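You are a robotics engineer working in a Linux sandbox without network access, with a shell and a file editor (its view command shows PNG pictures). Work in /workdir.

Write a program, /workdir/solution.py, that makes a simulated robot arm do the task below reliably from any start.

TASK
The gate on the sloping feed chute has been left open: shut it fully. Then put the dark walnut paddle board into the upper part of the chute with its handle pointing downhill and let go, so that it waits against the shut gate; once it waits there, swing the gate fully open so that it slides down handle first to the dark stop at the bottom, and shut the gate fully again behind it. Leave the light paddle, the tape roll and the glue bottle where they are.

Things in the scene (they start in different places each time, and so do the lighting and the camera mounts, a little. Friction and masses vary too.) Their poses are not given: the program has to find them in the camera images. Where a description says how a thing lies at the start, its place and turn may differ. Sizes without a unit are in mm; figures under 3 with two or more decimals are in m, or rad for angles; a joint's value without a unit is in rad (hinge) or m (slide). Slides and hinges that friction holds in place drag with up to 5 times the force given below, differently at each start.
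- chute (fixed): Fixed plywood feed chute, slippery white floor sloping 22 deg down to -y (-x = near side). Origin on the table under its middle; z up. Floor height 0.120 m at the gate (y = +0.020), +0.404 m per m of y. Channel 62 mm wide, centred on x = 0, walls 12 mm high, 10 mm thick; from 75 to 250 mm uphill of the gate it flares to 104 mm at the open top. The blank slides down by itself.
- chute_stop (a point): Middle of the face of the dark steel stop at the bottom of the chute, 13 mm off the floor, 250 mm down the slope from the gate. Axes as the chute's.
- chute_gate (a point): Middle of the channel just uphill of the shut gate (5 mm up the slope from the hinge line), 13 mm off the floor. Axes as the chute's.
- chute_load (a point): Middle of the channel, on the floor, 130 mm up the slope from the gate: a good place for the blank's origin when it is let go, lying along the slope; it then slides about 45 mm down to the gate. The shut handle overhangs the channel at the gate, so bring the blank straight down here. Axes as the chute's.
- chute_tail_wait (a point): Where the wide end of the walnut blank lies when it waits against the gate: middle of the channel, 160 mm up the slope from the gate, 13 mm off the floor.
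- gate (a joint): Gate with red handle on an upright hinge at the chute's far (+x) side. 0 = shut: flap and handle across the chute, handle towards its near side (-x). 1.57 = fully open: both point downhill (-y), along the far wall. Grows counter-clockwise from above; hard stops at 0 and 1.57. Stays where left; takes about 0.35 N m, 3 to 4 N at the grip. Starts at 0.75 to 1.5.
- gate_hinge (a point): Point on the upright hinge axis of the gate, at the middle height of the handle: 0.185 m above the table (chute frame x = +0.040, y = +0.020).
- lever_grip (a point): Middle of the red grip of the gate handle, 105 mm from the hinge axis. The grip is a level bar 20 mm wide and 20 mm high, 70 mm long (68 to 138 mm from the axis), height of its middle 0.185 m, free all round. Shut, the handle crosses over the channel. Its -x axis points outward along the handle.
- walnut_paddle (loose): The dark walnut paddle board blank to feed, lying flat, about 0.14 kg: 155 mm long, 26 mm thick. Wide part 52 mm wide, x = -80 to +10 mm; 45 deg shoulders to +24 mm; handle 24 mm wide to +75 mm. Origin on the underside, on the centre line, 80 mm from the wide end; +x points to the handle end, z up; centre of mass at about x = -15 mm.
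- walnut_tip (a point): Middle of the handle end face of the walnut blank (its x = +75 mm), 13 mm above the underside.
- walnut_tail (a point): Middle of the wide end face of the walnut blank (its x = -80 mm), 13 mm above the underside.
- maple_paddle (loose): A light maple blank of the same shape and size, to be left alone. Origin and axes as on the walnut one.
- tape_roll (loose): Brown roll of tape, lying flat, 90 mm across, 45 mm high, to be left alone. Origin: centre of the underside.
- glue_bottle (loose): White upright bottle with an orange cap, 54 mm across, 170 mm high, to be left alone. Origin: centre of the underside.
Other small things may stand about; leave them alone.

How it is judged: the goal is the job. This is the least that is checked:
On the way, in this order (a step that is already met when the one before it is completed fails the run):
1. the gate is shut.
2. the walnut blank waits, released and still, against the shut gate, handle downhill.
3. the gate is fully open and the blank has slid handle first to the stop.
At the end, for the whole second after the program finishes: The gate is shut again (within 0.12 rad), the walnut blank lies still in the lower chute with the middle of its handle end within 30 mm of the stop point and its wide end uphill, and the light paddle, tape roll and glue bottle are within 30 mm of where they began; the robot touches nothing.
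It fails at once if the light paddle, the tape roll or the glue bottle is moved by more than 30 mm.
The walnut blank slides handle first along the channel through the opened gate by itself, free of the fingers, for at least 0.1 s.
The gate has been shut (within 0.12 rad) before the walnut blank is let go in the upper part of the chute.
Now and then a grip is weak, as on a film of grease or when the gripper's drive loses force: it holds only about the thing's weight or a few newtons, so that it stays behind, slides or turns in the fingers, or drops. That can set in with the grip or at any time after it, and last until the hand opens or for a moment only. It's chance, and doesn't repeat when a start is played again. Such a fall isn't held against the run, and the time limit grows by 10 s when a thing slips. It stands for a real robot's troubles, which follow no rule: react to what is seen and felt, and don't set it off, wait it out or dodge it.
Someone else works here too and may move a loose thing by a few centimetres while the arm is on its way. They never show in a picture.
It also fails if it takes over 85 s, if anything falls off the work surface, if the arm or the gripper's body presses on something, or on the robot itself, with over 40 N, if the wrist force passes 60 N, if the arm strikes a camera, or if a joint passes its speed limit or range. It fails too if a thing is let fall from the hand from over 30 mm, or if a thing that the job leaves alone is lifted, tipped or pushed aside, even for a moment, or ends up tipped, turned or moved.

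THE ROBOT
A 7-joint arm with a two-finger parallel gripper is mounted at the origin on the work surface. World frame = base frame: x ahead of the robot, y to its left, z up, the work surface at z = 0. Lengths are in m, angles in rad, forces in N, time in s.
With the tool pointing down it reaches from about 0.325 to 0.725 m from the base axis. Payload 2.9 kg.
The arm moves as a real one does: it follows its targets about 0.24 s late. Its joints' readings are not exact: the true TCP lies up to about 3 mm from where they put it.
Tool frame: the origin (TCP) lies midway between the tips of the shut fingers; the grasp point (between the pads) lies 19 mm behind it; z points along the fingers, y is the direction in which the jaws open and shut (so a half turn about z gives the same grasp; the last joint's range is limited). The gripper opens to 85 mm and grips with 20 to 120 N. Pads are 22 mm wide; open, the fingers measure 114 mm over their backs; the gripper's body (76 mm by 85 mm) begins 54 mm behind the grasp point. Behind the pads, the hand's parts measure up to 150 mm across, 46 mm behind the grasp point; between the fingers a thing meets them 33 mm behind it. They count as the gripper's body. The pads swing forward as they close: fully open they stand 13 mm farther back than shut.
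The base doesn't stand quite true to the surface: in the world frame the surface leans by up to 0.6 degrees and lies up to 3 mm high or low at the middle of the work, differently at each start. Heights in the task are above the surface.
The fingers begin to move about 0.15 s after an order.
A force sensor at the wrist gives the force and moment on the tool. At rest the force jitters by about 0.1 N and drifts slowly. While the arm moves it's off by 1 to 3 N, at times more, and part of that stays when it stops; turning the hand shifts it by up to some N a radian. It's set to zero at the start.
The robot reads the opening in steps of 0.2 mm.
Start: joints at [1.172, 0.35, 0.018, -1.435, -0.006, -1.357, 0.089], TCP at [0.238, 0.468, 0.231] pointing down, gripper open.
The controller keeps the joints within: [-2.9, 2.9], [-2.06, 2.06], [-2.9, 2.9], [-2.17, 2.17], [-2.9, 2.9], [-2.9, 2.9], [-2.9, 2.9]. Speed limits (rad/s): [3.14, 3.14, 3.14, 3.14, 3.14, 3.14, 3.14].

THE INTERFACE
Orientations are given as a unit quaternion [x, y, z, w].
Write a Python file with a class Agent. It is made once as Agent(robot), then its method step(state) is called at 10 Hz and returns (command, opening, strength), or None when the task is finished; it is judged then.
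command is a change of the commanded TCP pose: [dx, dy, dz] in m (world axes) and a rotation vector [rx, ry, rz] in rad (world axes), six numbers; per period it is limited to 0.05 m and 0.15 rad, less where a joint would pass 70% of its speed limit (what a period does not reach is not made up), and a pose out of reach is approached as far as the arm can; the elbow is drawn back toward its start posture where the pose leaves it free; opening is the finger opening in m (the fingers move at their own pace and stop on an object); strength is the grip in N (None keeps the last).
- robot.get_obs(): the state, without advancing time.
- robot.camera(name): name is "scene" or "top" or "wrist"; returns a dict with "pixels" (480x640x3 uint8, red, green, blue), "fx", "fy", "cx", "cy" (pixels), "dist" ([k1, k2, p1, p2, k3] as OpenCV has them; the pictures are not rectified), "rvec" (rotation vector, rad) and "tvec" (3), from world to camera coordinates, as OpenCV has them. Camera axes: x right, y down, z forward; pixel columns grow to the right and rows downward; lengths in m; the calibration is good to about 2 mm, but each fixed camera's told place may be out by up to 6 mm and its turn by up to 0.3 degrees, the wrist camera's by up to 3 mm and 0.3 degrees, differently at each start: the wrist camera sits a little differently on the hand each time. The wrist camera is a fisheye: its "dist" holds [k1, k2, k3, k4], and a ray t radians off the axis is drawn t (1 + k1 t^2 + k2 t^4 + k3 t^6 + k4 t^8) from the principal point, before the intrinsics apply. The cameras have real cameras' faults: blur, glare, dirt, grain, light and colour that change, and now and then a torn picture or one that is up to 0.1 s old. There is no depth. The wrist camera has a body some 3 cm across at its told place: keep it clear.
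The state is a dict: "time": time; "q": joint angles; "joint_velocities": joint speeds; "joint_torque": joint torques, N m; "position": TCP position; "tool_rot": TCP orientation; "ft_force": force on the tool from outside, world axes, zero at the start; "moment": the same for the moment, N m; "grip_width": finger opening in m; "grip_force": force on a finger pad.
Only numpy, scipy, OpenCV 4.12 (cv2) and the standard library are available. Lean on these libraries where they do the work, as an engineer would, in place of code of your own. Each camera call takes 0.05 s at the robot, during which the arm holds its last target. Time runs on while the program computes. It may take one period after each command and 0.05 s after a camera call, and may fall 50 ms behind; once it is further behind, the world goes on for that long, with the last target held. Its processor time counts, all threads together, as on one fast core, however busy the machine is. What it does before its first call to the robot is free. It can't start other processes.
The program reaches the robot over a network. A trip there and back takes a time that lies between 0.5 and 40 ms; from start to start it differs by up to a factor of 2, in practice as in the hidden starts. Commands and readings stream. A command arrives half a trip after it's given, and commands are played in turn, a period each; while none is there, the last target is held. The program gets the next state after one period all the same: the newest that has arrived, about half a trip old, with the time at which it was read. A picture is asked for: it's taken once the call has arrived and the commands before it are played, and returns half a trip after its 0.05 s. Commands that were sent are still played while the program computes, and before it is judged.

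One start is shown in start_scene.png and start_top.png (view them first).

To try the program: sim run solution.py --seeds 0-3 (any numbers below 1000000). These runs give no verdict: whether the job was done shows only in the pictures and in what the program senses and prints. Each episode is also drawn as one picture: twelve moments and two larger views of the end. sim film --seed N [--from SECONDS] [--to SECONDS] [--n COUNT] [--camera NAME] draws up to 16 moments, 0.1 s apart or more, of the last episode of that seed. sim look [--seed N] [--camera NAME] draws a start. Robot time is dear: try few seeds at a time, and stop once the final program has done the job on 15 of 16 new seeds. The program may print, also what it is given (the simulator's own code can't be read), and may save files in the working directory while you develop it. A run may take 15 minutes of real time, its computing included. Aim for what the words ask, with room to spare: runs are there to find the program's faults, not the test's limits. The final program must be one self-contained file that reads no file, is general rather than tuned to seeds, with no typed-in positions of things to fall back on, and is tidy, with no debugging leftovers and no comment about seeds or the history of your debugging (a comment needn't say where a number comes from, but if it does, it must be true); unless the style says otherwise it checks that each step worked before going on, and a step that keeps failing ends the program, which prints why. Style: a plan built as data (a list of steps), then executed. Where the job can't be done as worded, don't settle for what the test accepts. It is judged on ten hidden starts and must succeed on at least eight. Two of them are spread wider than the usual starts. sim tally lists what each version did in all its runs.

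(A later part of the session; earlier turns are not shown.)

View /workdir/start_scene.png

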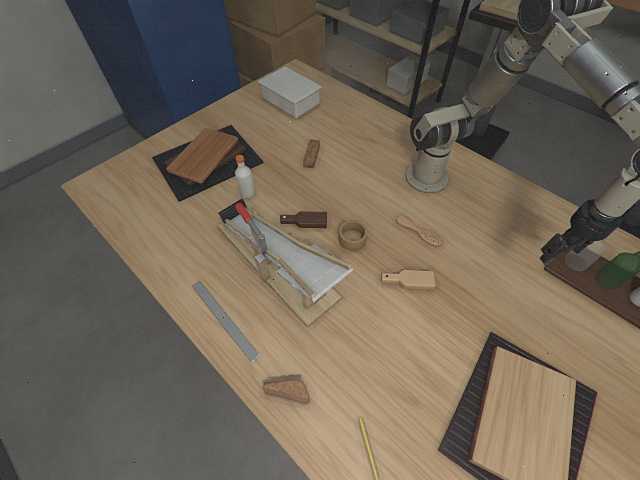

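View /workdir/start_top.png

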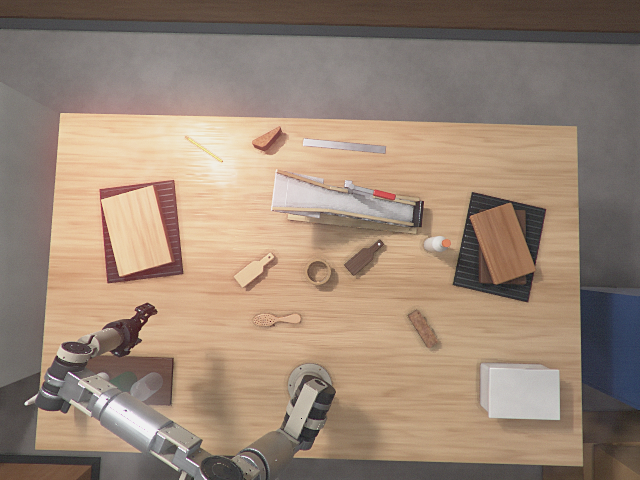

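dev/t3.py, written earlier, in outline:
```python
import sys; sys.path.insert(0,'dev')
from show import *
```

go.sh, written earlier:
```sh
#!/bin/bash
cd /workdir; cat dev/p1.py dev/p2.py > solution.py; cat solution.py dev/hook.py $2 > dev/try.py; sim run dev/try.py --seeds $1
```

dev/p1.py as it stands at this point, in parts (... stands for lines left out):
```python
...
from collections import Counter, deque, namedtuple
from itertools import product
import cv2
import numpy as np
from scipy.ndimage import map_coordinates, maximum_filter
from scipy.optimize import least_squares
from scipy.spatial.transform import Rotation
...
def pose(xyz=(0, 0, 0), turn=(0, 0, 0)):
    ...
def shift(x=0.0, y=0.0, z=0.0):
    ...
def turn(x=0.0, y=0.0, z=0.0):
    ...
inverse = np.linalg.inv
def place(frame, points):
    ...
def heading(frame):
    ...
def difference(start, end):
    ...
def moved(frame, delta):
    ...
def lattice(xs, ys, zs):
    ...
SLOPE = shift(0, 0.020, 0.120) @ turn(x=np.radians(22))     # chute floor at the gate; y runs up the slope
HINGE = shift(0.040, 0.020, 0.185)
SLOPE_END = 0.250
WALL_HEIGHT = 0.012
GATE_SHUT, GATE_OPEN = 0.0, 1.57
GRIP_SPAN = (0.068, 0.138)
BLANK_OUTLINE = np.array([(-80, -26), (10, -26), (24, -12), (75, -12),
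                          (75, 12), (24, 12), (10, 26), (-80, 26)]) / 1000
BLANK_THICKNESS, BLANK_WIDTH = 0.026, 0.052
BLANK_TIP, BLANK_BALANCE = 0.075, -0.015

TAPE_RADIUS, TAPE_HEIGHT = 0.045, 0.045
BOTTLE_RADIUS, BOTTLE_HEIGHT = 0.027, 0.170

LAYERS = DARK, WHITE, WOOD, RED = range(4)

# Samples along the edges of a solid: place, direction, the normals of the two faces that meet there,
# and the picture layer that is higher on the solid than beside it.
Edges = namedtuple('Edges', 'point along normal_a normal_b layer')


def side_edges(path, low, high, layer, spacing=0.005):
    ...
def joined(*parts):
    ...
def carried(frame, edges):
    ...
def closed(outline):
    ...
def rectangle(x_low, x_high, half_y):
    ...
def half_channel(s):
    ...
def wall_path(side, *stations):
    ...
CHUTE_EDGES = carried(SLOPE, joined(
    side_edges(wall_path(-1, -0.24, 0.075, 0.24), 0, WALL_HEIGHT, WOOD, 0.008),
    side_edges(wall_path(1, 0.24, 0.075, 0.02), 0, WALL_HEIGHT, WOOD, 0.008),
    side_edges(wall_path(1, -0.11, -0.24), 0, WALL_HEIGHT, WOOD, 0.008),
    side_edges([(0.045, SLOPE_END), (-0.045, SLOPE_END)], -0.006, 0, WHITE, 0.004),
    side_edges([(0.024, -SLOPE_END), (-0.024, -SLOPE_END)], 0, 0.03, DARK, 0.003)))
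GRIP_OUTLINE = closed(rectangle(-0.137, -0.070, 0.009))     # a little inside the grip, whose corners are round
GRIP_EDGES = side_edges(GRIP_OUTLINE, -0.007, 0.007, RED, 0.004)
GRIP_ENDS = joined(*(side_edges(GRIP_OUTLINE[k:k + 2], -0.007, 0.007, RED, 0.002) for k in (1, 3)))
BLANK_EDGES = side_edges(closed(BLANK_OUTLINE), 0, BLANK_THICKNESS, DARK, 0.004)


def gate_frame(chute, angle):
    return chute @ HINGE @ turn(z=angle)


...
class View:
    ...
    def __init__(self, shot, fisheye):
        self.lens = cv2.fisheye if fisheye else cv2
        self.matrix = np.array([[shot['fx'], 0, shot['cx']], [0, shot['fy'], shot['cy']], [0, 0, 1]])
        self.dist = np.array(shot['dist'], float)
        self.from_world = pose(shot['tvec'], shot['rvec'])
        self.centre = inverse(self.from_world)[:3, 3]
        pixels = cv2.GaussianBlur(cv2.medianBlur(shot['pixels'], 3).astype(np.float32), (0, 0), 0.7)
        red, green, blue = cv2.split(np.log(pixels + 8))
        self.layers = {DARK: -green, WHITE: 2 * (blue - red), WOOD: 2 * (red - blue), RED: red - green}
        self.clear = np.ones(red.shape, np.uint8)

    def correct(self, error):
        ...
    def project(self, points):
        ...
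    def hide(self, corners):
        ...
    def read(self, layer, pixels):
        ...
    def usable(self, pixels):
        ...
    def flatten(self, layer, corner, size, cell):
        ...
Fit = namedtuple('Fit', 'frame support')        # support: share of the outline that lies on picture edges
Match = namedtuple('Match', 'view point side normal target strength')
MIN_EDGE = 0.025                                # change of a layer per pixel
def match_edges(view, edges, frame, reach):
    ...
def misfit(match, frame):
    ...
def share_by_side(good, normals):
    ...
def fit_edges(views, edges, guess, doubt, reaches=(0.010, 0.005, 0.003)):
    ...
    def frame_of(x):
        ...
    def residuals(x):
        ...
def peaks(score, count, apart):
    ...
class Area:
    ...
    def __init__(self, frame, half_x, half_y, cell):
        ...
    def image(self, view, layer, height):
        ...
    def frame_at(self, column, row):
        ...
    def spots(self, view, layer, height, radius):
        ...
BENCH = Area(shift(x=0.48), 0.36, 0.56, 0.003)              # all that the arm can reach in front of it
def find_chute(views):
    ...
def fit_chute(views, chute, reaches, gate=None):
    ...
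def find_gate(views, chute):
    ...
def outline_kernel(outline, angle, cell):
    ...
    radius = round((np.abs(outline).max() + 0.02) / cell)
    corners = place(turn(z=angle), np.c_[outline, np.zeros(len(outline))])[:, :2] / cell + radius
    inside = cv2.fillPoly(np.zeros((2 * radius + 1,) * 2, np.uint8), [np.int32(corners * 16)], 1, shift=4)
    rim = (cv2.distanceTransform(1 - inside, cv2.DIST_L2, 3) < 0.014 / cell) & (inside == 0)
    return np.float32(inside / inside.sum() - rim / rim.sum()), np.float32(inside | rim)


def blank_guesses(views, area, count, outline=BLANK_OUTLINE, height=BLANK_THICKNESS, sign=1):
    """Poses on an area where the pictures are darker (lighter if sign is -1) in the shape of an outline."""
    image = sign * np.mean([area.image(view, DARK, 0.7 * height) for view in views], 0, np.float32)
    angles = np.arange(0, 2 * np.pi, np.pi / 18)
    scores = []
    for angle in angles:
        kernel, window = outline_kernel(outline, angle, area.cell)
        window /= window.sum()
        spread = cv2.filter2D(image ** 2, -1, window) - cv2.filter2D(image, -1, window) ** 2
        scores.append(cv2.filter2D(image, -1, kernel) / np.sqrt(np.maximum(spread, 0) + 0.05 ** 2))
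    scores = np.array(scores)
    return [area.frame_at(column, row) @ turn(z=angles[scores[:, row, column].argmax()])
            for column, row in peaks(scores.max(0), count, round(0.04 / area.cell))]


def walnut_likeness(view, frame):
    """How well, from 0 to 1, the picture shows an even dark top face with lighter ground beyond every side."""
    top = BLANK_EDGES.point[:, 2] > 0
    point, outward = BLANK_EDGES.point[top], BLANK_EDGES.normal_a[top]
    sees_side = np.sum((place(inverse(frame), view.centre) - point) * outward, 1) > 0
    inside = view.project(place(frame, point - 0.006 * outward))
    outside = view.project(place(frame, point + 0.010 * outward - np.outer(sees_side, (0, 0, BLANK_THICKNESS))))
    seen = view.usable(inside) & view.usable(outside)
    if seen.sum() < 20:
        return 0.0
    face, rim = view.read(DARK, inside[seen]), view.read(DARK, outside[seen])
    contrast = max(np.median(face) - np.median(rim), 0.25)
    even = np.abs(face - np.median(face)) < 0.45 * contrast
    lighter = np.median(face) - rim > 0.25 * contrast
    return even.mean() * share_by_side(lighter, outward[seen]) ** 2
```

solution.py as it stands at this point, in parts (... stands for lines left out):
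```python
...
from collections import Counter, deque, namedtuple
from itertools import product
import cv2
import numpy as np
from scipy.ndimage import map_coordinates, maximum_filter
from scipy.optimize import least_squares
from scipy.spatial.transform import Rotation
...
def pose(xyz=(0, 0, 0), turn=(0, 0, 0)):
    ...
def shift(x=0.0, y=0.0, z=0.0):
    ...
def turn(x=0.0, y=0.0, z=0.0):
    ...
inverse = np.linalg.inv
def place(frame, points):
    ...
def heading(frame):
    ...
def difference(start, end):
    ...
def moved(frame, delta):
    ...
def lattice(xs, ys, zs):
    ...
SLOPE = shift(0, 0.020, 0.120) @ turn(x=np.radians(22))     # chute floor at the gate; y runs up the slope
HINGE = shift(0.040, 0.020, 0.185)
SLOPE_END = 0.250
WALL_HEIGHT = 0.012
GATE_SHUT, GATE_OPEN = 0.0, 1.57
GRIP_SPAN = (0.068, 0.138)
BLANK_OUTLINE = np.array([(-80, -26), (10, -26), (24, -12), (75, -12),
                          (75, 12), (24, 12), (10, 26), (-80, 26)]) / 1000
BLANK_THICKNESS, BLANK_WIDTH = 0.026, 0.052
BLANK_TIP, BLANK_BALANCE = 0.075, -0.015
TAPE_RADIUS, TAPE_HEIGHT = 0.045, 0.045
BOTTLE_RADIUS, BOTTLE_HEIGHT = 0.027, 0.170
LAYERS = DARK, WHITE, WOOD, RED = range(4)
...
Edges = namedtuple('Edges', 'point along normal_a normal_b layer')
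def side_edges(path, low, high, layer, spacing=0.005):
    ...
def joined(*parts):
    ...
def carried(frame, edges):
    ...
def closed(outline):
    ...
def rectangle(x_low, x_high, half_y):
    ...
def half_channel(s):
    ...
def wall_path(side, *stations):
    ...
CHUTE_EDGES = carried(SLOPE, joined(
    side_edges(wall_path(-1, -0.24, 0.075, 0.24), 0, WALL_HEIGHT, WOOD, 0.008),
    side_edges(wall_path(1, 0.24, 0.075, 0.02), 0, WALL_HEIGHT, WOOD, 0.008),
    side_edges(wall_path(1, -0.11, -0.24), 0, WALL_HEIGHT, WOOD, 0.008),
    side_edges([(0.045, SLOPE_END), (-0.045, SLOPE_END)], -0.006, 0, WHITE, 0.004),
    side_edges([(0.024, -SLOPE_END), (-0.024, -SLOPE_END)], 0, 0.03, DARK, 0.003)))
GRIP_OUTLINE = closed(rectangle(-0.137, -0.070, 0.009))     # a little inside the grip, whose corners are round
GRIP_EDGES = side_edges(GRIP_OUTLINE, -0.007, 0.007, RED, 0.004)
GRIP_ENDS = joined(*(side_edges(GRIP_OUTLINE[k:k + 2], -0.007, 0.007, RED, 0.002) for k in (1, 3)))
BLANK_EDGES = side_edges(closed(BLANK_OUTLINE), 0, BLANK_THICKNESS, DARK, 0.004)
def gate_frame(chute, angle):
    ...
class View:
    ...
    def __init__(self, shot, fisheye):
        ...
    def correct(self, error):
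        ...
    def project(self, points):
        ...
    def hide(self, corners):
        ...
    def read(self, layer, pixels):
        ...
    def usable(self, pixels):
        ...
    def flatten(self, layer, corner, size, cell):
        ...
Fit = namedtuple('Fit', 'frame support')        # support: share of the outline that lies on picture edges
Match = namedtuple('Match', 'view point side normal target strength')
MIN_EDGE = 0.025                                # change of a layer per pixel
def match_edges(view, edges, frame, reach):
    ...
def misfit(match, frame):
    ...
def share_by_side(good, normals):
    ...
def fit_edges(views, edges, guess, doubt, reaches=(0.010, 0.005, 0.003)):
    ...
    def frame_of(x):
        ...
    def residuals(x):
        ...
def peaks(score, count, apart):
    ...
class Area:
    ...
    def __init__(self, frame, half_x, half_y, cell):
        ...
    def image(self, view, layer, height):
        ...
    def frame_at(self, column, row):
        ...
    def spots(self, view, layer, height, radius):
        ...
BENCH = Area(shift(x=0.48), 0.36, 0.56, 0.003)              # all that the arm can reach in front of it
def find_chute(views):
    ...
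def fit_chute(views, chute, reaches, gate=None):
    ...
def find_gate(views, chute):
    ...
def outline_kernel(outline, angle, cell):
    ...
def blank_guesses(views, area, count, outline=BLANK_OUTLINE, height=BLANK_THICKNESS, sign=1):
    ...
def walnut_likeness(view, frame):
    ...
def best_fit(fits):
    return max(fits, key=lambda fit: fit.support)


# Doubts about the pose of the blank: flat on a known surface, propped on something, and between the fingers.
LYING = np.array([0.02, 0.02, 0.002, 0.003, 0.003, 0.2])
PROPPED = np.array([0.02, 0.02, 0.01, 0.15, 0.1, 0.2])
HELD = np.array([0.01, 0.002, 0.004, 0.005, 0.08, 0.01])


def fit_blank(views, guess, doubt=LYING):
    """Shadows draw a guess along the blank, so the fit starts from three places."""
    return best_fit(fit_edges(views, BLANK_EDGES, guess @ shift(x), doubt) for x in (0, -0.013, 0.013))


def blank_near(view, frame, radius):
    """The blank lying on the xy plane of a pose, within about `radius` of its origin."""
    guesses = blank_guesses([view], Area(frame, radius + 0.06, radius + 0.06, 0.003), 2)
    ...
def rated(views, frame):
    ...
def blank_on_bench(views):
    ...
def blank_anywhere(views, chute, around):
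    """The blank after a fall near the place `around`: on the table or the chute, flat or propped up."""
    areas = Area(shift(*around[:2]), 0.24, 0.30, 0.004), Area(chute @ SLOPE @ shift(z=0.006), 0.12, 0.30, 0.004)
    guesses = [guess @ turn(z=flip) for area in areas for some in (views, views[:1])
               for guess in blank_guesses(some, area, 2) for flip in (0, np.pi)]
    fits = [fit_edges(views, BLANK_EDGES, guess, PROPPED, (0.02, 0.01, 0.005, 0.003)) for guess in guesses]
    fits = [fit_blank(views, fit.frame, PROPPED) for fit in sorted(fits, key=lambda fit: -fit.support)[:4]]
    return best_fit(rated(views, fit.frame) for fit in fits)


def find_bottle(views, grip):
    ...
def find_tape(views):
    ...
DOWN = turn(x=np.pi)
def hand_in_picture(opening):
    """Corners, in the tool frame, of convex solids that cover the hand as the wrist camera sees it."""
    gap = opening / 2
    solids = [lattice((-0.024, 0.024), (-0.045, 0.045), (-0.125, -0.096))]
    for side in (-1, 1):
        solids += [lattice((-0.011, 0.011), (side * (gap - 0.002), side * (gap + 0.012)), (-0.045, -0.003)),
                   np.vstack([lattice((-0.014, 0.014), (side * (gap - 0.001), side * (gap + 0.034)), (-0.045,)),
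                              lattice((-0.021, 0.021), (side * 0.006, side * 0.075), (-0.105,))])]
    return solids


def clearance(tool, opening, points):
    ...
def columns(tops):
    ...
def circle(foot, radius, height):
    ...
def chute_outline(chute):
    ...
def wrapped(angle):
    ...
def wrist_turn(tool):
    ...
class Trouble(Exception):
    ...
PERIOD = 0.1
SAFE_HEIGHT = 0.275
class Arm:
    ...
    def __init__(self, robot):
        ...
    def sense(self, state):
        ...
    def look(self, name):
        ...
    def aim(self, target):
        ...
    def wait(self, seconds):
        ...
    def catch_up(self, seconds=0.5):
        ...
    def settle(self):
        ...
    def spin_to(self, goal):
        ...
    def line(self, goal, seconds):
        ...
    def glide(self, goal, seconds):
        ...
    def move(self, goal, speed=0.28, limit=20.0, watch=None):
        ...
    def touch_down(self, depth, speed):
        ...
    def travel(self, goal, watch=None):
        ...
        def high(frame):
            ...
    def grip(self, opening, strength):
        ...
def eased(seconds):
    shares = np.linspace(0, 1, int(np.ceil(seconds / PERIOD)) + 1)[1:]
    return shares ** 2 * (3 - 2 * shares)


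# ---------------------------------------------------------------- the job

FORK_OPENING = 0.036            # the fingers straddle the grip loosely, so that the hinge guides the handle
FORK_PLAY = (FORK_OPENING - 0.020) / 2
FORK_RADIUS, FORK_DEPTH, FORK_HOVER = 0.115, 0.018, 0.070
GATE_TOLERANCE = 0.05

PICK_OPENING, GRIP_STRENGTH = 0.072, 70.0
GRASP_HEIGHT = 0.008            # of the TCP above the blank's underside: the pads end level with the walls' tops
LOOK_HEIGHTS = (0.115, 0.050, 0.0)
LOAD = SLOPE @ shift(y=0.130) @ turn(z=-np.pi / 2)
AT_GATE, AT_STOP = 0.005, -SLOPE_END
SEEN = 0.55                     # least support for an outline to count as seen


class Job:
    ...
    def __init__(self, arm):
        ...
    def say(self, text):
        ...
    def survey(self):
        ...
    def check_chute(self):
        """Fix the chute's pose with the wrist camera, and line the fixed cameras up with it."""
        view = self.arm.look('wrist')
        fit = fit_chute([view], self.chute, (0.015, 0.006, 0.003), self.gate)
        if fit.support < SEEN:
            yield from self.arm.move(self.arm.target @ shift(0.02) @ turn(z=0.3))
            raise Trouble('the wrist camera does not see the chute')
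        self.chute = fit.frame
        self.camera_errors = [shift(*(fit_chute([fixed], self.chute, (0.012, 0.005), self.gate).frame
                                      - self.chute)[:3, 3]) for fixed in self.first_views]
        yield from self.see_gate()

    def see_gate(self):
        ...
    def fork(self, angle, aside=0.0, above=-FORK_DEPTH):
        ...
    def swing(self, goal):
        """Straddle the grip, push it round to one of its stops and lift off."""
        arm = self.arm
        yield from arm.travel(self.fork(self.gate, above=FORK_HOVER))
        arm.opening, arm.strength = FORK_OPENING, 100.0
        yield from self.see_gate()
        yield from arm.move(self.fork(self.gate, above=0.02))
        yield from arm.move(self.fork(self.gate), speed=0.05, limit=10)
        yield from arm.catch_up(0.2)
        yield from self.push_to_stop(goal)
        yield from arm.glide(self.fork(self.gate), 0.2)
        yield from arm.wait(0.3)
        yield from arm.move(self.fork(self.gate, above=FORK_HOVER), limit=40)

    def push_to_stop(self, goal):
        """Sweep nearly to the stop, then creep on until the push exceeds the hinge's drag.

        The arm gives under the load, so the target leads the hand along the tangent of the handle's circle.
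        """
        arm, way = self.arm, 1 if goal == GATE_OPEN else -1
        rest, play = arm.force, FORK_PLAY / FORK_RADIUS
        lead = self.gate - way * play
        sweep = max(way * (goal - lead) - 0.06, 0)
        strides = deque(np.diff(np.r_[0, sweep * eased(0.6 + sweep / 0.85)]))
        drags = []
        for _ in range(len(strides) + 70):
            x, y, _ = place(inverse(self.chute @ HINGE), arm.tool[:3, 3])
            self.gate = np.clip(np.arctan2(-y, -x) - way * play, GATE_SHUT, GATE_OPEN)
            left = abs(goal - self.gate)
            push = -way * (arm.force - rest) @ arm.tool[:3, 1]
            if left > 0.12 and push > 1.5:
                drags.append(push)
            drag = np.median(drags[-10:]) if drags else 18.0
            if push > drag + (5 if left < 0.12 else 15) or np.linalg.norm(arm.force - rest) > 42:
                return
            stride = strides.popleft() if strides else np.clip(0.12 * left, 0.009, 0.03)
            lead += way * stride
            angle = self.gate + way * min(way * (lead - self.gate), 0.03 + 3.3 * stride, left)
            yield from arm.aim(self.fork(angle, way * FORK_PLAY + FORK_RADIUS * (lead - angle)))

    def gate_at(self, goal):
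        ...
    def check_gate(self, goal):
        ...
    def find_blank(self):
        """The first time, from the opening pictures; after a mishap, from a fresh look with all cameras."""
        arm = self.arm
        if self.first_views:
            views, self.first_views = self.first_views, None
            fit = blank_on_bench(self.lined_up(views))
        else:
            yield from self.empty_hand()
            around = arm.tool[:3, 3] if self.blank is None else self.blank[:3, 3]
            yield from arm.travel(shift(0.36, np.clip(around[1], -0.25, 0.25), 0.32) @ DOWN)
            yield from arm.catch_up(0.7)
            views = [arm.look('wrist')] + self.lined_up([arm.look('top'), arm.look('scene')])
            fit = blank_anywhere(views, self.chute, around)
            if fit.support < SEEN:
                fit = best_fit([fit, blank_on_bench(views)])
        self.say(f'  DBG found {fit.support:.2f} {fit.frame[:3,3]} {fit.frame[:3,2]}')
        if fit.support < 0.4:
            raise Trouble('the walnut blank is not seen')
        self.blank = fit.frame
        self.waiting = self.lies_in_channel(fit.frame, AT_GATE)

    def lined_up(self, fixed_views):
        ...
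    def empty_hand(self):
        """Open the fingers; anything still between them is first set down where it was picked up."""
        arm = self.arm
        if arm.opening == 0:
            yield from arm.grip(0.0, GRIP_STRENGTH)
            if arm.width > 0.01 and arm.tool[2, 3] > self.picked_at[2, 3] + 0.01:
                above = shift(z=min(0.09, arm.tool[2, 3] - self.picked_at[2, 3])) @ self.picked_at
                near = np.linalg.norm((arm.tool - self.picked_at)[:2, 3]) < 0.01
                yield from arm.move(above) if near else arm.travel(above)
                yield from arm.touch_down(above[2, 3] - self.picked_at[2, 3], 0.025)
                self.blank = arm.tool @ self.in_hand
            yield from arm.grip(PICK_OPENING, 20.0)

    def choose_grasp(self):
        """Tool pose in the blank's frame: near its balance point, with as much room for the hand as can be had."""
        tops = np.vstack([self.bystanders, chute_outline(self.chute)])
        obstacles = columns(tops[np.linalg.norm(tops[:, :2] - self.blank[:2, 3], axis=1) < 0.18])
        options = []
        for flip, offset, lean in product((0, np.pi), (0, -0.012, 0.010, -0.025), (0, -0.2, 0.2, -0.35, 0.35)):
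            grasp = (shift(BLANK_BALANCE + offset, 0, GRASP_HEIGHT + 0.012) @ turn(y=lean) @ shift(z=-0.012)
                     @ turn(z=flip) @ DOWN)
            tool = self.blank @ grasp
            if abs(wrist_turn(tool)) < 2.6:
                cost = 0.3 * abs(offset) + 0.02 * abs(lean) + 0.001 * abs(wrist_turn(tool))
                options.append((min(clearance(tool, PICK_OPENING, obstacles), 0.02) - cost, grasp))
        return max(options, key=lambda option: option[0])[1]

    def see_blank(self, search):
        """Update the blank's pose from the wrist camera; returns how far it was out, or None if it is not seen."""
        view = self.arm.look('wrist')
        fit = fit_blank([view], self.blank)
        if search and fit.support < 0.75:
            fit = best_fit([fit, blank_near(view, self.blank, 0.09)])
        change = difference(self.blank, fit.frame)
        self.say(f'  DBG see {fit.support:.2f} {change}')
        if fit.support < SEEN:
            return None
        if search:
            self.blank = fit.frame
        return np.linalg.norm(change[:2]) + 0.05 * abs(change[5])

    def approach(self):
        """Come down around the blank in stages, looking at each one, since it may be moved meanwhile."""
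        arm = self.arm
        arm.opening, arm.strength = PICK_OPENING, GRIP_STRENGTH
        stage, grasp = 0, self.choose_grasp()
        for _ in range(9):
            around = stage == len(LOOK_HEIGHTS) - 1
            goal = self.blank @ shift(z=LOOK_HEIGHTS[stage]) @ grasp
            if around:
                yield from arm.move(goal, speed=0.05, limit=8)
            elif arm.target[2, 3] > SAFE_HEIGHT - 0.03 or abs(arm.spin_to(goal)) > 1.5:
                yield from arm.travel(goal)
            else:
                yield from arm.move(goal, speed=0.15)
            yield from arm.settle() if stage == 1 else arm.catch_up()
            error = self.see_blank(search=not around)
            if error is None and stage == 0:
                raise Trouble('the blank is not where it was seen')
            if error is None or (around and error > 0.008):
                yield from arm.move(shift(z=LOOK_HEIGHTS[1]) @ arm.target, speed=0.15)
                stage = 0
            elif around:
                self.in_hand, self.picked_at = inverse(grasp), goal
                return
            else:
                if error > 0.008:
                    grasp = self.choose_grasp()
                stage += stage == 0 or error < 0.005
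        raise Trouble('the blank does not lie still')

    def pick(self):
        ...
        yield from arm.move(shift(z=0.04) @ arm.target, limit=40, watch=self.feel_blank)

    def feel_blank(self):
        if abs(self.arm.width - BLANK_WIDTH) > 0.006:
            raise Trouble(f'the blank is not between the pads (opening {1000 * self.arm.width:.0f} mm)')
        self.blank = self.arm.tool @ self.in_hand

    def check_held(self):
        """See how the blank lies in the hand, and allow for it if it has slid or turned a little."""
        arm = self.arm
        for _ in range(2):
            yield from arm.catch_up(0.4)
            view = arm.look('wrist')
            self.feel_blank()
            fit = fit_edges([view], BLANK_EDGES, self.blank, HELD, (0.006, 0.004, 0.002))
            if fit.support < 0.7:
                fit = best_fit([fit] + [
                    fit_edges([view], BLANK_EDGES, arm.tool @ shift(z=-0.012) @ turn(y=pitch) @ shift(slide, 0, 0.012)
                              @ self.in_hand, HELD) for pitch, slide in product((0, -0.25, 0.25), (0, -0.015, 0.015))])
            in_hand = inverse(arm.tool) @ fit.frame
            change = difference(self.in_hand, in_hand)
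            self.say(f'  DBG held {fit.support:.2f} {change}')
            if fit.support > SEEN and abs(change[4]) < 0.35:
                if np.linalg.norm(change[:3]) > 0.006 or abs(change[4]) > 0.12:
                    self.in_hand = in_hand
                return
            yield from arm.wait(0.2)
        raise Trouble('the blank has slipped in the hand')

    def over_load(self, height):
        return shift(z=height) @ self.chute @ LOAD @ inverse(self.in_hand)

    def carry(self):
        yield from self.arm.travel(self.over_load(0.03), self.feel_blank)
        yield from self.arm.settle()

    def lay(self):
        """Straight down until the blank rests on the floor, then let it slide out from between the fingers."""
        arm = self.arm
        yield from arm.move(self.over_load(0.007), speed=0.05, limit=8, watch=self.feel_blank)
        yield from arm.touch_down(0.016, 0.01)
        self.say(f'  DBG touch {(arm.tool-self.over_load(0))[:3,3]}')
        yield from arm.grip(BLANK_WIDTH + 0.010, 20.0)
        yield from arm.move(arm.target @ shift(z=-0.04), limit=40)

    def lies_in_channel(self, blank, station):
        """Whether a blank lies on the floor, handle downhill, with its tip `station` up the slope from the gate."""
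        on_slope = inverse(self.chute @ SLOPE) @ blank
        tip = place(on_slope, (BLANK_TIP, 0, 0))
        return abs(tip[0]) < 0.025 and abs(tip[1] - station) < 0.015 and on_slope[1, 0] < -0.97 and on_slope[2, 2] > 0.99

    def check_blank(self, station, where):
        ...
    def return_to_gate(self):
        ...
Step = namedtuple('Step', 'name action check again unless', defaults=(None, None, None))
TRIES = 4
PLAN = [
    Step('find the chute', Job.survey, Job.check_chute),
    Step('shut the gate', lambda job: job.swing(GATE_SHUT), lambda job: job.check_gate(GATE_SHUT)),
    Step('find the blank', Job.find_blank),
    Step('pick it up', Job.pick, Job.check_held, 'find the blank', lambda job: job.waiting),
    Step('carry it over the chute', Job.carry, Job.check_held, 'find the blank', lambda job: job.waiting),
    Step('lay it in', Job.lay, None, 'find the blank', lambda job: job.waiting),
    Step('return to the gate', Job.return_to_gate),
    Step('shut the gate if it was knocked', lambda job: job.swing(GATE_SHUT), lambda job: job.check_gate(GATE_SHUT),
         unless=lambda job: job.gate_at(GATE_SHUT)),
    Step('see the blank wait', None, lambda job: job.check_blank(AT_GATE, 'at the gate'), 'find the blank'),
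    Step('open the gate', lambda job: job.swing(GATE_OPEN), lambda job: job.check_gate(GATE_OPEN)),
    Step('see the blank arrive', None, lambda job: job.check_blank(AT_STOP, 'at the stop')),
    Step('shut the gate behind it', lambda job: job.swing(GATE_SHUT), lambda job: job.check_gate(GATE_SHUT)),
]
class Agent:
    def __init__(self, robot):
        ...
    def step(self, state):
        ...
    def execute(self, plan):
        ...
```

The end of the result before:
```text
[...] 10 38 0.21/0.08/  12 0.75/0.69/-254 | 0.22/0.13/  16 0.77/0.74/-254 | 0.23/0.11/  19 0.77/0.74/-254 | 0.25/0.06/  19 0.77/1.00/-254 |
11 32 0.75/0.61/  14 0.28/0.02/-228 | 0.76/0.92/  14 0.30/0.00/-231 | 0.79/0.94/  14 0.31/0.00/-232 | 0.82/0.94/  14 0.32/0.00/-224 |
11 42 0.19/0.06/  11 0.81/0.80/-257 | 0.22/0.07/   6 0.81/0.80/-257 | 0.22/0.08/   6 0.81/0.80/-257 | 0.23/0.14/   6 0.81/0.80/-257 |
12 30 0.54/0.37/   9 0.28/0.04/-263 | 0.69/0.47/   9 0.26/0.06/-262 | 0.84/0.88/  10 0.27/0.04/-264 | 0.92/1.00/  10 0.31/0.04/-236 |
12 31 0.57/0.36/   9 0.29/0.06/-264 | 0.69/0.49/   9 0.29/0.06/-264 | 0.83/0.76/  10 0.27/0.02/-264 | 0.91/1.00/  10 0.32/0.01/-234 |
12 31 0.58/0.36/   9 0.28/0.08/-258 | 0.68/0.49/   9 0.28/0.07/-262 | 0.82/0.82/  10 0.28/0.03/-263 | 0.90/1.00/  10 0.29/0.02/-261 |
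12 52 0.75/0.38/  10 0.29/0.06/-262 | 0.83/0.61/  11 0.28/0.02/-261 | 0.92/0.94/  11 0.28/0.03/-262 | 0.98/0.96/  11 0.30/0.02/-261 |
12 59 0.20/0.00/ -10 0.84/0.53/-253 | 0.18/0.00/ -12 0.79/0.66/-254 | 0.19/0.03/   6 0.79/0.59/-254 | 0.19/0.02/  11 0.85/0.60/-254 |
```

```bash
cd /workdir; cat > dev/t7.py <<'E'
import sys,time; sys.path.insert(0,'dev')
from t3 import *
K=((0,0),(1,0),(2,0),(2,1),(3,1),(2,2),(1,1))
def mix(v,a,b):
    if not hasattr(v,'D'): v.D=v.layers[DARK].copy()
    v.layers[DARK]=v.D+a*v.layers[RED]+b*(v.layers[WHITE]/2+v.layers[RED])
print(K)
for n in (9,10,11,12):
    shots,log,chute=load(n)
    for s in shots:
        if s[3] not in('check_blank','see_blank','check_held') or s[2]['time']>32: continue
        v=view(s); out=[]
        if s[3]=='check_blank': g=chute @ SLOPE @ shift(y=0.01 + BLANK_TIP) @ turn(z=-np.pi / 2)
        elif s[3]=='see_blank':
            if tool(s[2])[2,3]>0.1: g=blank_near(v,shift(*tool(s[2])[:2,3]),0.05).frame
            T=tool(s[2]); G=g
        else:
            T0=[tool(l[0]) for l in log if l[2]==0][0]; g=tool(s[2])@inverse(T0)@G
        for a,b in K:
            mix(v,a,b); f=fit_blank([v],g); o=fit_edges([v],BLANK_EDGES,g@shift(.02),LYING/10,(.004,))
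            out.append('%.2f/%.2f/%.2f'%(f.support,walnut_likeness(v,f.frame),o.support))
        print(n,s[3][:9],*out,sep='  ')
for i in range(9):
    shots,log=pickle.load(open(f'data/probe{i}.pkl','rb'))
    V=[view((n,c,o,'')) for n,c,o in shots]; out=[];o2=[]
    for a,b in K:
        for v in V: mix(v,a,b)
        r=sorted([rated(V[:2], fit_blank(V[:2], guess).frame) for guess in blank_guesses(V[:2], BENCH, 5)],key=lambda f:-f.support)
        out.append('%.2f/%.2f'%(r[0].support,r[1].support)); o2.append('%.2f'%fit_blank([V[5 if i==0 else 2]],r[0].frame).support)
    print(i,*out,'|',*o2)
E
OMP_NUM_THREADS=1 python3 dev/t7.py
```

```text
((0, 0), (1, 0), (2, 0), (2, 1), (3, 1), (2, 2), (1, 1))
9  see_blank  0.92/0.67/0.52  0.90/0.59/0.52  0.88/0.59/0.54  0.90/0.68/0.53  0.89/0.59/0.53  0.92/0.82/0.52  0.92/0.72/0.51
9  see_blank  0.90/0.50/0.40  0.90/0.46/0.44  0.88/0.45/0.45  0.91/0.53/0.44  0.89/0.53/0.44  0.93/0.76/0.43  0.92/0.62/0.41
9  check_hel  0.87/0.60/0.32  0.87/0.60/0.34  0.87/0.60/0.35  0.87/0.70/0.33  0.87/0.72/0.35  0.87/0.88/0.33  0.87/0.72/0.32
9  check_hel  0.88/0.80/0.32  0.90/0.95/0.32  0.90/0.98/0.32  0.90/0.95/0.32  0.90/0.98/0.32  0.88/0.95/0.32  0.88/0.93/0.32
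9  check_bla  0.76/0.67/0.33  0.80/0.91/0.35  0.82/0.93/0.36  0.81/0.94/0.36  0.83/0.98/0.37  0.79/0.92/0.37  0.78/0.88/0.35
10  see_blank  0.87/1.00/0.36  0.87/0.87/0.36  0.86/0.73/0.38  0.90/1.00/0.33  0.90/0.85/0.34  0.93/1.00/0.33  0.90/1.00/0.35
10  see_blank  0.93/0.93/0.47  0.93/0.86/0.47  0.91/0.82/0.49  0.96/0.93/0.47  0.95/0.87/0.47  0.98/1.00/0.50  0.97/1.00/0.51
10  see_blank  0.96/0.96/0.56  0.98/1.00/0.57  0.98/1.00/0.57  0.99/1.00/0.56  0.99/1.00/0.56  0.99/1.00/0.56  0.98/1.00/0.56
10  check_hel  1.00/1.00/0.54  1.00/1.00/0.54  1.00/1.00/0.54  1.00/1.00/0.54  1.00/1.00/0.54  1.00/1.00/0.52  1.00/1.00/0.52
10  check_hel  0.97/1.00/0.52  0.98/1.00/0.55  0.98/1.00/0.59  0.98/1.00/0.56  0.98/1.00/0.55  0.98/1.00/0.48  0.98/1.00/0.48
10  check_bla  0.60/0.50/0.27  0.74/0.54/0.32  0.80/0.60/0.33  0.78/0.60/0.32  0.82/0.69/0.33  0.74/0.61/0.29  0.70/0.57/0.27
11  see_blank  0.98/0.91/0.38  0.97/0.85/0.38  0.97/0.81/0.40  0.98/0.93/0.35  0.98/0.88/0.37  0.99/0.99/0.38  0.99/0.96/0.36
11  see_blank  0.86/0.86/0.36  0.86/0.74/0.33  0.85/0.71/0.32  0.87/0.89/0.36  0.87/0.83/0.34  0.89/0.98/0.36  0.88/0.98/0.35
11  see_blank  0.72/0.96/0.34  0.69/0.96/0.34  0.69/0.94/0.33  0.73/0.96/0.28  0.72/0.96/0.28  0.75/0.98/0.31  0.74/0.98/0.33
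11  check_hel  0.64/1.00/0.32  0.62/1.00/0.32  0.62/1.00/0.30  0.63/1.00/0.32  0.63/1.00/0.32  0.63/1.00/0.30  0.66/1.00/0.30
11  check_hel  0.70/1.00/0.26  0.62/1.00/0.27  0.64/1.00/0.27  0.62/1.00/0.28  0.63/1.00/0.27  0.72/0.96/0.25  0.68/0.98/0.25
11  check_bla  0.63/0.58/0.24  0.64/0.84/0.24  0.68/0.90/0.27  0.66/0.90/0.25  0.69/0.93/0.27  0.64/0.83/0.23  0.64/0.76/0.23
12  see_blank  0.78/1.00/0.48  0.80/1.00/0.47  0.83/1.00/0.46  0.86/1.00/0.46  0.86/1.00/0.46  0.89/1.00/0.46  0.84/1.00/0.47
12  see_blank  0.91/1.00/0.47  0.93/1.00/0.46  0.94/1.00/0.46  0.97/1.00/0.46  0.98/1.00/0.46  0.99/1.00/0.47  0.96/1.00/0.47
12  see_blank  0.96/0.96/0.58  0.96/1.00/0.58  0.96/1.00/0.58  1.00/1.00/0.58  1.00/1.00/0.59  1.00/1.00/0.58  1.00/1.00/0.58
12  check_hel  1.00/1.00/0.58  1.00/1.00/0.54  1.00/1.00/0.60  1.00/1.00/0.60  1.00/1.00/0.60  1.00/1.00/0.59  1.00/1.00/0.54
12  check_hel  0.76/0.71/0.22  0.82/0.71/0.21  0.83/0.80/0.21  0.82/1.00/0.21  0.85/1.00/0.23  0.82/1.00/0.18  0.76/0.85/0.22
12  check_bla  0.46/0.37/0.20  0.59/0.48/0.27  0.71/0.80/0.30  0.66/0.69/0.28  0.75/0.89/0.30  0.61/0.58/0.27  0.52/0.45/0.24
12  check_bla  0.50/0.37/0.25  0.59/0.56/0.26  0.70/0.71/0.27  0.66/0.71/0.27  0.75/0.85/0.28  0.60/0.59/0.27  0.54/0.43/0.26
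12  check_bla  0.50/0.38/0.25  0.59/0.53/0.26  0.70/0.71/0.27  0.65/0.66/0.27  0.74/0.97/0.28  0.60/0.59/0.27  0.53/0.46/0.27
0 0.94/0.33 0.92/0.34 0.92/0.33 0.93/0.36 0.91/0.41 0.92/0.34 0.95/0.34 | 0.94 0.94 0.94 0.95 0.95 0.95 0.95
1 0.68/0.42 0.64/0.46 0.61/0.41 0.69/0.40 0.64/0.38 0.75/0.39 0.73/0.44 | 0.91 0.90 0.89 0.93 0.92 0.98 0.96
2 0.80/0.27 0.84/0.31 0.83/0.33 0.89/0.34 0.84/0.36 0.89/0.31 0.90/0.31 | 0.82 0.90 0.89 0.93 0.94 0.95 0.91
3 0.75/0.32 0.75/0.42 0.77/0.41 0.78/0.45 0.81/0.49 0.82/0.45 0.78/0.40 | 1.00 1.00 1.00 1.00 1.00 1.00 1.00
4 0.69/0.31 0.66/0.32 0.63/0.37 0.69/0.33 0.65/0.42 0.73/0.34 0.72/0.33 | 0.28 0.28 0.28 0.28 0.29 0.28 0.28
5 0.91/0.32 0.90/0.32 0.89/0.31 0.96/0.32 0.95/0.34 0.97/0.31 0.96/0.32 | 0.94 0.95 0.95 0.95 0.95 0.95 0.95
6 0.78/0.33 0.78/0.28 0.81/0.32 0.87/0.35 0.89/0.34 0.92/0.35 0.85/0.37 | 0.85 0.88 0.90 0.93 0.94 0.95 0.92
7 0.86/0.35 0.85/0.34 0.87/0.28 0.93/0.29 0.86/0.37 0.93/0.33 0.92/0.33 | 0.86 0.88 0.87 0.90 0.87 0.93 0.90
8 0.86/0.35 0.87/0.35 0.86/0.41 0.85/0.33 0.85/0.33 0.86/0.36 0.84/0.33 | 0.95 0.96 0.96 0.97 0.97 0.99 0.98
```

```bash
cd /workdir; python3 - <<'E'
def rep(a,b):
    global s
    assert s.count(a)==1,a
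    s=s.replace(a,b)
s=open('dev/p1.py').read()
rep("LAYERS = DARK, WHITE, WOOD, RED = range(4)","DARK, WHITE, WOOD, RED, WALNUT = range(5)                   # picture layers")
rep("BLANK_THICKNESS, DARK, 0.004)","BLANK_THICKNESS, WALNUT, 0.004)")
rep('''        self.layers = {DARK: -green, WHITE: 2 * (blue - red), WOOD: 2 * (red - blue), RED: red - green}
''','''        purple = np.clip(3 * (red - green) + 2 * (blue - green), -1, 1.2)      # tells walnut from shadow
        self.layers = {DARK: -green, WHITE: 2 * (blue - red), WOOD: 2 * (red - blue), RED: red - green,
                       WALNUT: purple - green}
''')
rep('''def blank_guesses(views, area, count, outline=BLANK_OUTLINE, height=BLANK_THICKNESS, sign=1):
    """Poses on an area where the pictures are darker (lighter if sign is -1) in the shape of an outline."""
    image = sign * np.mean([area.image(view, DARK, 0.7 * height) for view in views], 0, np.float32)''',
'''def blank_guesses(views, area, count, outline=BLANK_OUTLINE, height=BLANK_THICKNESS):
    """Poses on an area where the pictures are walnut-coloured in the shape of an outline."""
    image = np.mean([area.image(view, WALNUT, 0.7 * height) for view in views], 0, np.float32)''')
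rep("view.read(DARK, inside[seen]), view.read(DARK, outside[seen])","view.read(WALNUT, inside[seen]), view.read(WALNUT, outside[seen])")
open('dev/p1.py','w').write(s)

s=open('dev/p2.py').read()
rep("HELD = np.array([0.01, 0.002, 0.004, 0.005, 0.08, 0.01])","HELD = np.array([0.01, 0.003, 0.003, 0.005, 0.01, 0.01])")
rep('''    """Shadows draw a guess along the blank, so the fit starts from three places."""
    return best_fit(fit_edges(views, BLANK_EDGES, guess @ shift(x), doubt) for x in (0, -0.013, 0.013))''',
'''    """The long sides fit anywhere along the blank, so the fit starts from several places."""
    return best_fit(fit_edges(views, BLANK_EDGES, guess @ shift(x), doubt) for x in slides)''')
rep("def fit_blank(views, guess, doubt=LYING):","def fit_blank(views, guess, doubt=LYING, slides=(0, -0.013, 0.013)):")
rep('''    fits = [fit_edges(views, BLANK_EDGES, guess, PROPPED, (0.02, 0.01, 0.005, 0.003)) for guess in guesses]
    fits = [fit_blank(views, fit.frame, PROPPED) for fit in sorted(fits, key=lambda fit: -fit.support)[:4]]
    return best_fit(rated(views, fit.frame) for fit in fits)
''','''    flat = best_fit(fit_edges(views, BLANK_EDGES, guess, LYING, WIDE) for guess in guesses)
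    flat = fit_blank(views, flat.frame)
    propped = best_fit(fit_edges(views, BLANK_EDGES, guess, PROPPED, WIDE) for guess in guesses)
    propped = fit_blank(views, propped.frame, PROPPED)
    return rated(views, (propped if propped.support > flat.support + 0.06 else flat).frame)
''')
rep("Area(chute @ SLOPE @ shift(z=0.006), 0.12","Area(chute @ SLOPE, 0.12")
rep('''

def fit_blank''','''WIDE = (0.02, 0.01, 0.005, 0.003)                           # search distances for a rough guess


def fit_blank''')
rep("(side * (gap - 0.002), side * (gap + 0.012))","(side * (gap - 0.004), side * (gap + 0.012))")
rep("(side * (gap - 0.001), side * (gap + 0.034))","(side * (gap - 0.003), side * (gap + 0.034))")
rep("FORK_OPENING = 0.036 ","FORK_OPENING = 0.054 ")
rep("FORK_RADIUS, FORK_DEPTH, FORK_HOVER = 0.115, 0.018, 0.070","FORK_RADIUS, FORK_DEPTH, FORK_HOVER = 0.112, 0.020, 0.070")
rep("PICK_OPENING, GRIP_STRENGTH = 0.072, 70.0","PICK_OPENINGS, GRIP_STRENGTH = (0.082, 0.070), 70.0")
rep('''        yield from arm.move(self.fork(self.gate, above=0.02))
        yield from arm.move(self.fork(self.gate), speed=0.05, limit=10)
''','''        yield from arm.move(self.fork(self.gate, above=0.012))
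        yield from arm.move(self.fork(self.gate), speed=0.04, limit=8)
''')
rep('''        rest, play = arm.force, FORK_PLAY / FORK_RADIUS
''','''        rest, play = arm.force, FORK_PLAY / FORK_RADIUS
''')
rep('''            self.gate = np.clip(np.arctan2(-y, -x) - way * play, GATE_SHUT, GATE_OPEN)
            left = abs(goal - self.gate)
''','''            here = np.arctan2(-y, -x) - way * play
            self.gate = np.clip(way * max(way * here, way * self.gate), GATE_SHUT, GATE_OPEN)
            left = abs(goal - self.gate)
''')
rep('''            angle = self.gate + way * min(way * (lead - self.gate), 0.03 + 3.3 * stride, left)''',
'''            angle = self.gate + way * np.clip(way * (lead - self.gate), 0, min(0.03 + 3.3 * stride, left))''')
rep("yield from arm.grip(PICK_OPENING, 20.0)","yield from arm.grip(PICK_OPENINGS[-1], 20.0)")
a=s.index("    def choose_grasp"); b=s.index("    def see_blank")
s=s[:a]+'''    def choose_grasp(self):
        """Sets the opening and returns the tool pose in the blank's frame: near its balance point, with room."""
        tops = np.vstack([self.bystanders, chute_outline(self.chute)])
        obstacles = columns(tops[np.linalg.norm(tops[:, :2] - self.blank[:2, 3], axis=1) < 0.17])
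        options = []
        for flip, offset, lean, opening in product((0, np.pi), (0, -0.012, 0.008, -0.025),
                                                   (0, -0.2, 0.2, -0.35, 0.35), PICK_OPENINGS):
            grasp = (shift(BLANK_BALANCE + offset, 0, GRASP_HEIGHT + 0.012) @ turn(y=lean) @ shift(z=-0.012)
                     @ turn(z=flip) @ DOWN)
            tool = self.blank @ grasp
            cost = 0.3 * abs(offset) + 0.02 * abs(lean) + 0.001 * abs(wrist_turn(tool)) - 0.25 * opening
            if abs(wrist_turn(tool)) < 2.6:
                options.append((cost, opening, grasp))
        best = -np.inf
        for cost, opening, grasp in sorted(options, key=lambda option: option[0]):
            if AMPLE_ROOM - cost > best:
                merit = min(clearance(self.blank @ grasp, opening, obstacles), AMPLE_ROOM) - cost
                if merit > best:
                    best, self.arm.opening, choice = merit, opening, grasp
        self.say(f'  DBG grasp {self.arm.opening} {choice[:3,3]} {choice[:3,0]} room {clearance(self.blank @ choice, self.arm.opening, obstacles):.3f}')
        return choice

    def blank_view(self, name='wrist'):
        """A picture with the gate's handle left out, since that may lie over the blank."""
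        view = self.arm.look(name)
        view.hide(place(gate_frame(self.chute, self.gate), lattice((-0.142, 0.014), (-0.013, 0.013), (-0.011, 0.011))))
        return view

'''+s[b:]
rep("LOOK_HEIGHTS =","AMPLE_ROOM = 0.020\nLOOK_HEIGHTS =")
rep('''        view = self.arm.look('wrist')
        fit = fit_blank([view], self.blank)
''','''        view = self.blank_view()
        fit = fit_blank([view], self.blank, slides=(0, -0.015, 0.015, -0.03, 0.03))
''')
rep("        arm.opening, arm.strength = PICK_OPENING, GRIP_STRENGTH\n","")
rep("arm.move(goal, speed=0.05, limit=8)","arm.move(goal, speed=0.04, limit=8)")
rep("views = [arm.look('wrist')] + self.lined_up([arm.look('top'), arm.look('scene')])","views = [self.blank_view()] + self.lined_up([self.blank_view('top'), self.blank_view('scene')])")
rep("shift(0.36, np.clip(around[1], -0.25, 0.25), 0.32) @ DOWN","shift(0.41, np.clip(around[1], -0.25, 0.25), 0.35) @ DOWN")
a=s.index("    def check_held"); b=s.index("    def over_load")
s=s[:a]+'''    def check_held(self):
        """See how the blank lies in the hand, and allow for it if it has slid or turned a little."""
        arm = self.arm
        for _ in range(2):
            yield from arm.catch_up(0.4)
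            view = self.blank_view()
            self.feel_blank()
            fit = fit_blank([view], self.blank, HELD)
            if fit.support < 0.8:
                pivot = arm.tool @ shift(z=-0.012)
                turned = best_fit(fit_blank([view], pivot @ turn(y=pitch) @ inverse(pivot) @ self.blank, HELD)
                                  for pitch in (-0.15, 0.15, -0.3, 0.3, -0.45, 0.45))
                fit = turned if turned.support > fit.support + 0.15 else fit
            in_hand = inverse(arm.tool) @ fit.frame
            change = difference(self.in_hand, in_hand)
            self.say(f'  DBG held {fit.support:.2f} {change}')
            if fit.support > SEEN and abs(change[4]) < 0.35:
                if np.hypot(change[0], change[2]) > 0.006 or abs(change[4]) > 0.1:
                    self.in_hand = shift(y=-change[1]) @ in_hand        # the pads keep it centred
                return
            yield from arm.wait(0.2)
        raise Trouble('the blank has slipped in the hand')

'''+s[b:]
rep("arm.move(self.over_load(0.007), speed=0.05, limit=8, watch=self.feel_blank)\n        yield from arm.touch_down(0.016, 0.01)","arm.move(self.over_load(0.006), speed=0.04, limit=8, watch=self.feel_blank)\n        yield from arm.touch_down(0.018, 0.012)")
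rep("abs(tip[1] - station) < 0.015","abs(tip[1] - station) < 0.02")
rep('''            view = self.arm.look('wrist')
            fit = best_fit(fit_edges''','''            view = self.blank_view()
            fit = best_fit(fit_edges''')
open('dev/p2.py','w').write(s)
E
dev/go.sh 9; dev/go.sh 25; dev/go.sh 11
```

```text
seed 9: ran (47.28 s, 2.1 s of it while the program computed)
  peaks (forces smoothed over 0.04 s; joint_speed as a share of its limit): {'wrist_N': 13.32, 'joint_speed': 0.58}; upsets: ['walnut_paddle was moved 22 mm at 16.3 s']
  printed:
      0.0 s  find the chute
      4.5 s  shut the gate
     13.1 s    the gate stands at 0.00 rad
     13.1 s  find the blank
     13.1 s    DBG found 0.80 [0.4883 0.3075 0.001 ] [ 0.0003 -0.0002  1.    ]
     13.1 s  pick it up
     13.1 s    DBG grasp 0.082 [-0.015  0.     0.008] [1. 0. 0.] room 0.039
     16.9 s    DBG see 0.81 [-0.0237 -0.0092 -0.0027 -0.0009  0.0006 -0.0014]
     16.9 s    DBG grasp 0.082 [-0.015  0.     0.008] [1. 0. 0.] room 0.027
     18.5 s    DBG see 0.74 [-0.0005  0.0002 -0.0013  0.0002 -0.0003  0.001 ]
     20.6 s    DBG see 0.67 [ 0.     -0.0002  0.0005  0.001   0.0006  0.0002]
     22.0 s    DBG held 0.79 [-0.0001  0.0008  0.002  -0.0001 -0.0065 -0.0006]
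     22.0 s  carry it over the chute
     25.5 s    DBG held 0.87 [-0.0002  0.0007  0.0022 -0.0007 -0.0066 -0.0023]
     25.5 s  lay it in
     27.7 s    DBG touch [ 0.0004 -0.0023 -0.0034]
     28.5 s  return to the gate
     31.4 s  see the blank wait
     31.4 s    DBG at the gate 0.97 0.88 [ 0.0008  0.0139 -0.0021]
     31.4 s  open the gate
     38.4 s    the gate stands at 1.58 rad
     38.4 s  see the blank arrive
     38.4 s    DBG at the stop 0.77 0.58 [-0.0067 -0.2502 -0.002 ]
     38.4 s  shut the gate behind it
     45.9 s    the gate stands at 0.00 rad
     45.9 s  done
    saved run13
seed 9 drawn, picture: /workdir/pics/film_14_9.png
1 run
seed 25: ran (48.11 s, 1.44 s of it while the program computed)
  peaks (forces smoothed over 0.04 s; joint_speed as a share of its limit): {'wrist_N': 18.64, 'joint_speed': 0.4}
  printed:
      0.0 s  find the chute
      4.6 s  shut the gate
     13.0 s    the gate stands at 0.00 rad
     13.0 s  find the blank
     13.0 s    DBG found 0.88 [ 0.451  -0.3527  0.0019] [-0.0001 -0.0003  1.    ]
     13.0 s  pick it up
     13.0 s    DBG grasp 0.082 [-0.015  0.     0.008] [1. 0. 0.] room 0.017
     17.3 s    DBG see 0.86 [ 0.0047 -0.0041 -0.0022 -0.0002 -0.0003 -0.001 ]
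     18.5 s    DBG see 0.82 [-0.0004  0.0003 -0.0001  0.0001 -0.     -0.0003]
     20.4 s    DBG see 0.65 [-0.0003 -0.0002  0.0005  0.0012  0.      0.0006]
     21.8 s    DBG held 0.90 [-0.0028 -0.0022 -0.0038  0.0018 -0.1456 -0.004 ]
     21.8 s  carry it over the chute
     26.3 s    DBG held 0.83 [ 0.0001 -0.0024 -0.0022  0.0008 -0.0016  0.0056]
     26.3 s  lay it in
     27.6 s    DBG touch [ 0.0027 -0.012   0.0088]
     28.4 s  return to the gate
     31.3 s  see the blank wait
     31.3 s    DBG at the gate 0.71 0.67 [0.0033 0.0133 0.0001]
     31.3 s  open the gate
     38.7 s    the gate stands at 1.58 rad
     38.7 s  see the blank arrive
     38.7 s    DBG at the stop 0.79 0.54 [-0.0065 -0.2571 -0.0012]
     38.7 s  shut the gate behind it
     46.8 s    the gate stands at 0.01 rad
     46.8 s  done
    saved run14
seed 25 drawn, picture: /workdir/pics/film_15_25.png
1 run
seed 11: ran (48.06 s, 1.27 s of it while the program computed)
  peaks (forces smoothed over 0.04 s; joint_speed as a share of its limit): {'wrist_N': 18.34, 'joint_speed': 0.49}
  printed:
      0.0 s  find the chute
      3.7 s  shut the gate
     12.8 s    the gate stands at -0.00 rad
     12.8 s  find the blank
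     12.8 s    DBG found 0.68 [ 0.4788  0.2271 -0.0021] [ 0.0001 -0.0001  1.    ]
     12.8 s  pick it up
     12.8 s    DBG grasp 0.082 [-0.015  0.     0.008] [-1.  0.  0.] room 0.036
     16.2 s    DBG see 0.93 [-0.0021 -0.0003 -0.0039  0.0003 -0.0004 -0.0065]
     17.5 s    DBG see 0.98 [-0.0006 -0.0003 -0.0008  0.0001 -0.0002 -0.0014]
     19.4 s    DBG see 1.00 [-0.0006 -0.0004 -0.0009 -0.0003  0.0004  0.0007]
     20.7 s    DBG held 1.00 [-0.0001  0.0004  0.0011 -0.0001 -0.0051 -0.0005]
     20.7 s  carry it over the chute
     25.0 s    DBG held 0.82 [ 0.0003  0.0001  0.0007 -0.0005 -0.0016  0.0017]
     25.0 s  lay it in
     27.0 s    DBG touch [ 0.0009 -0.0008 -0.003 ]
     27.8 s  return to the gate
     30.7 s  see the blank wait
     30.7 s    DBG at the gate 0.78 0.88 [-0.0025  0.0142 -0.0015]
     30.7 s  open the gate
     38.2 s    the gate stands at 1.58 rad
     38.2 s  see the blank arrive
     38.2 s    DBG at the stop 0.69 0.49 [-0.0033 -0.251  -0.0001]
     38.2 s  shut the gate behind it
     46.7 s    the gate stands at -0.00 rad
     46.7 s  done
    saved run15
seed 11 drawn, picture: /workdir/pics/film_16_11.png
1 run
```

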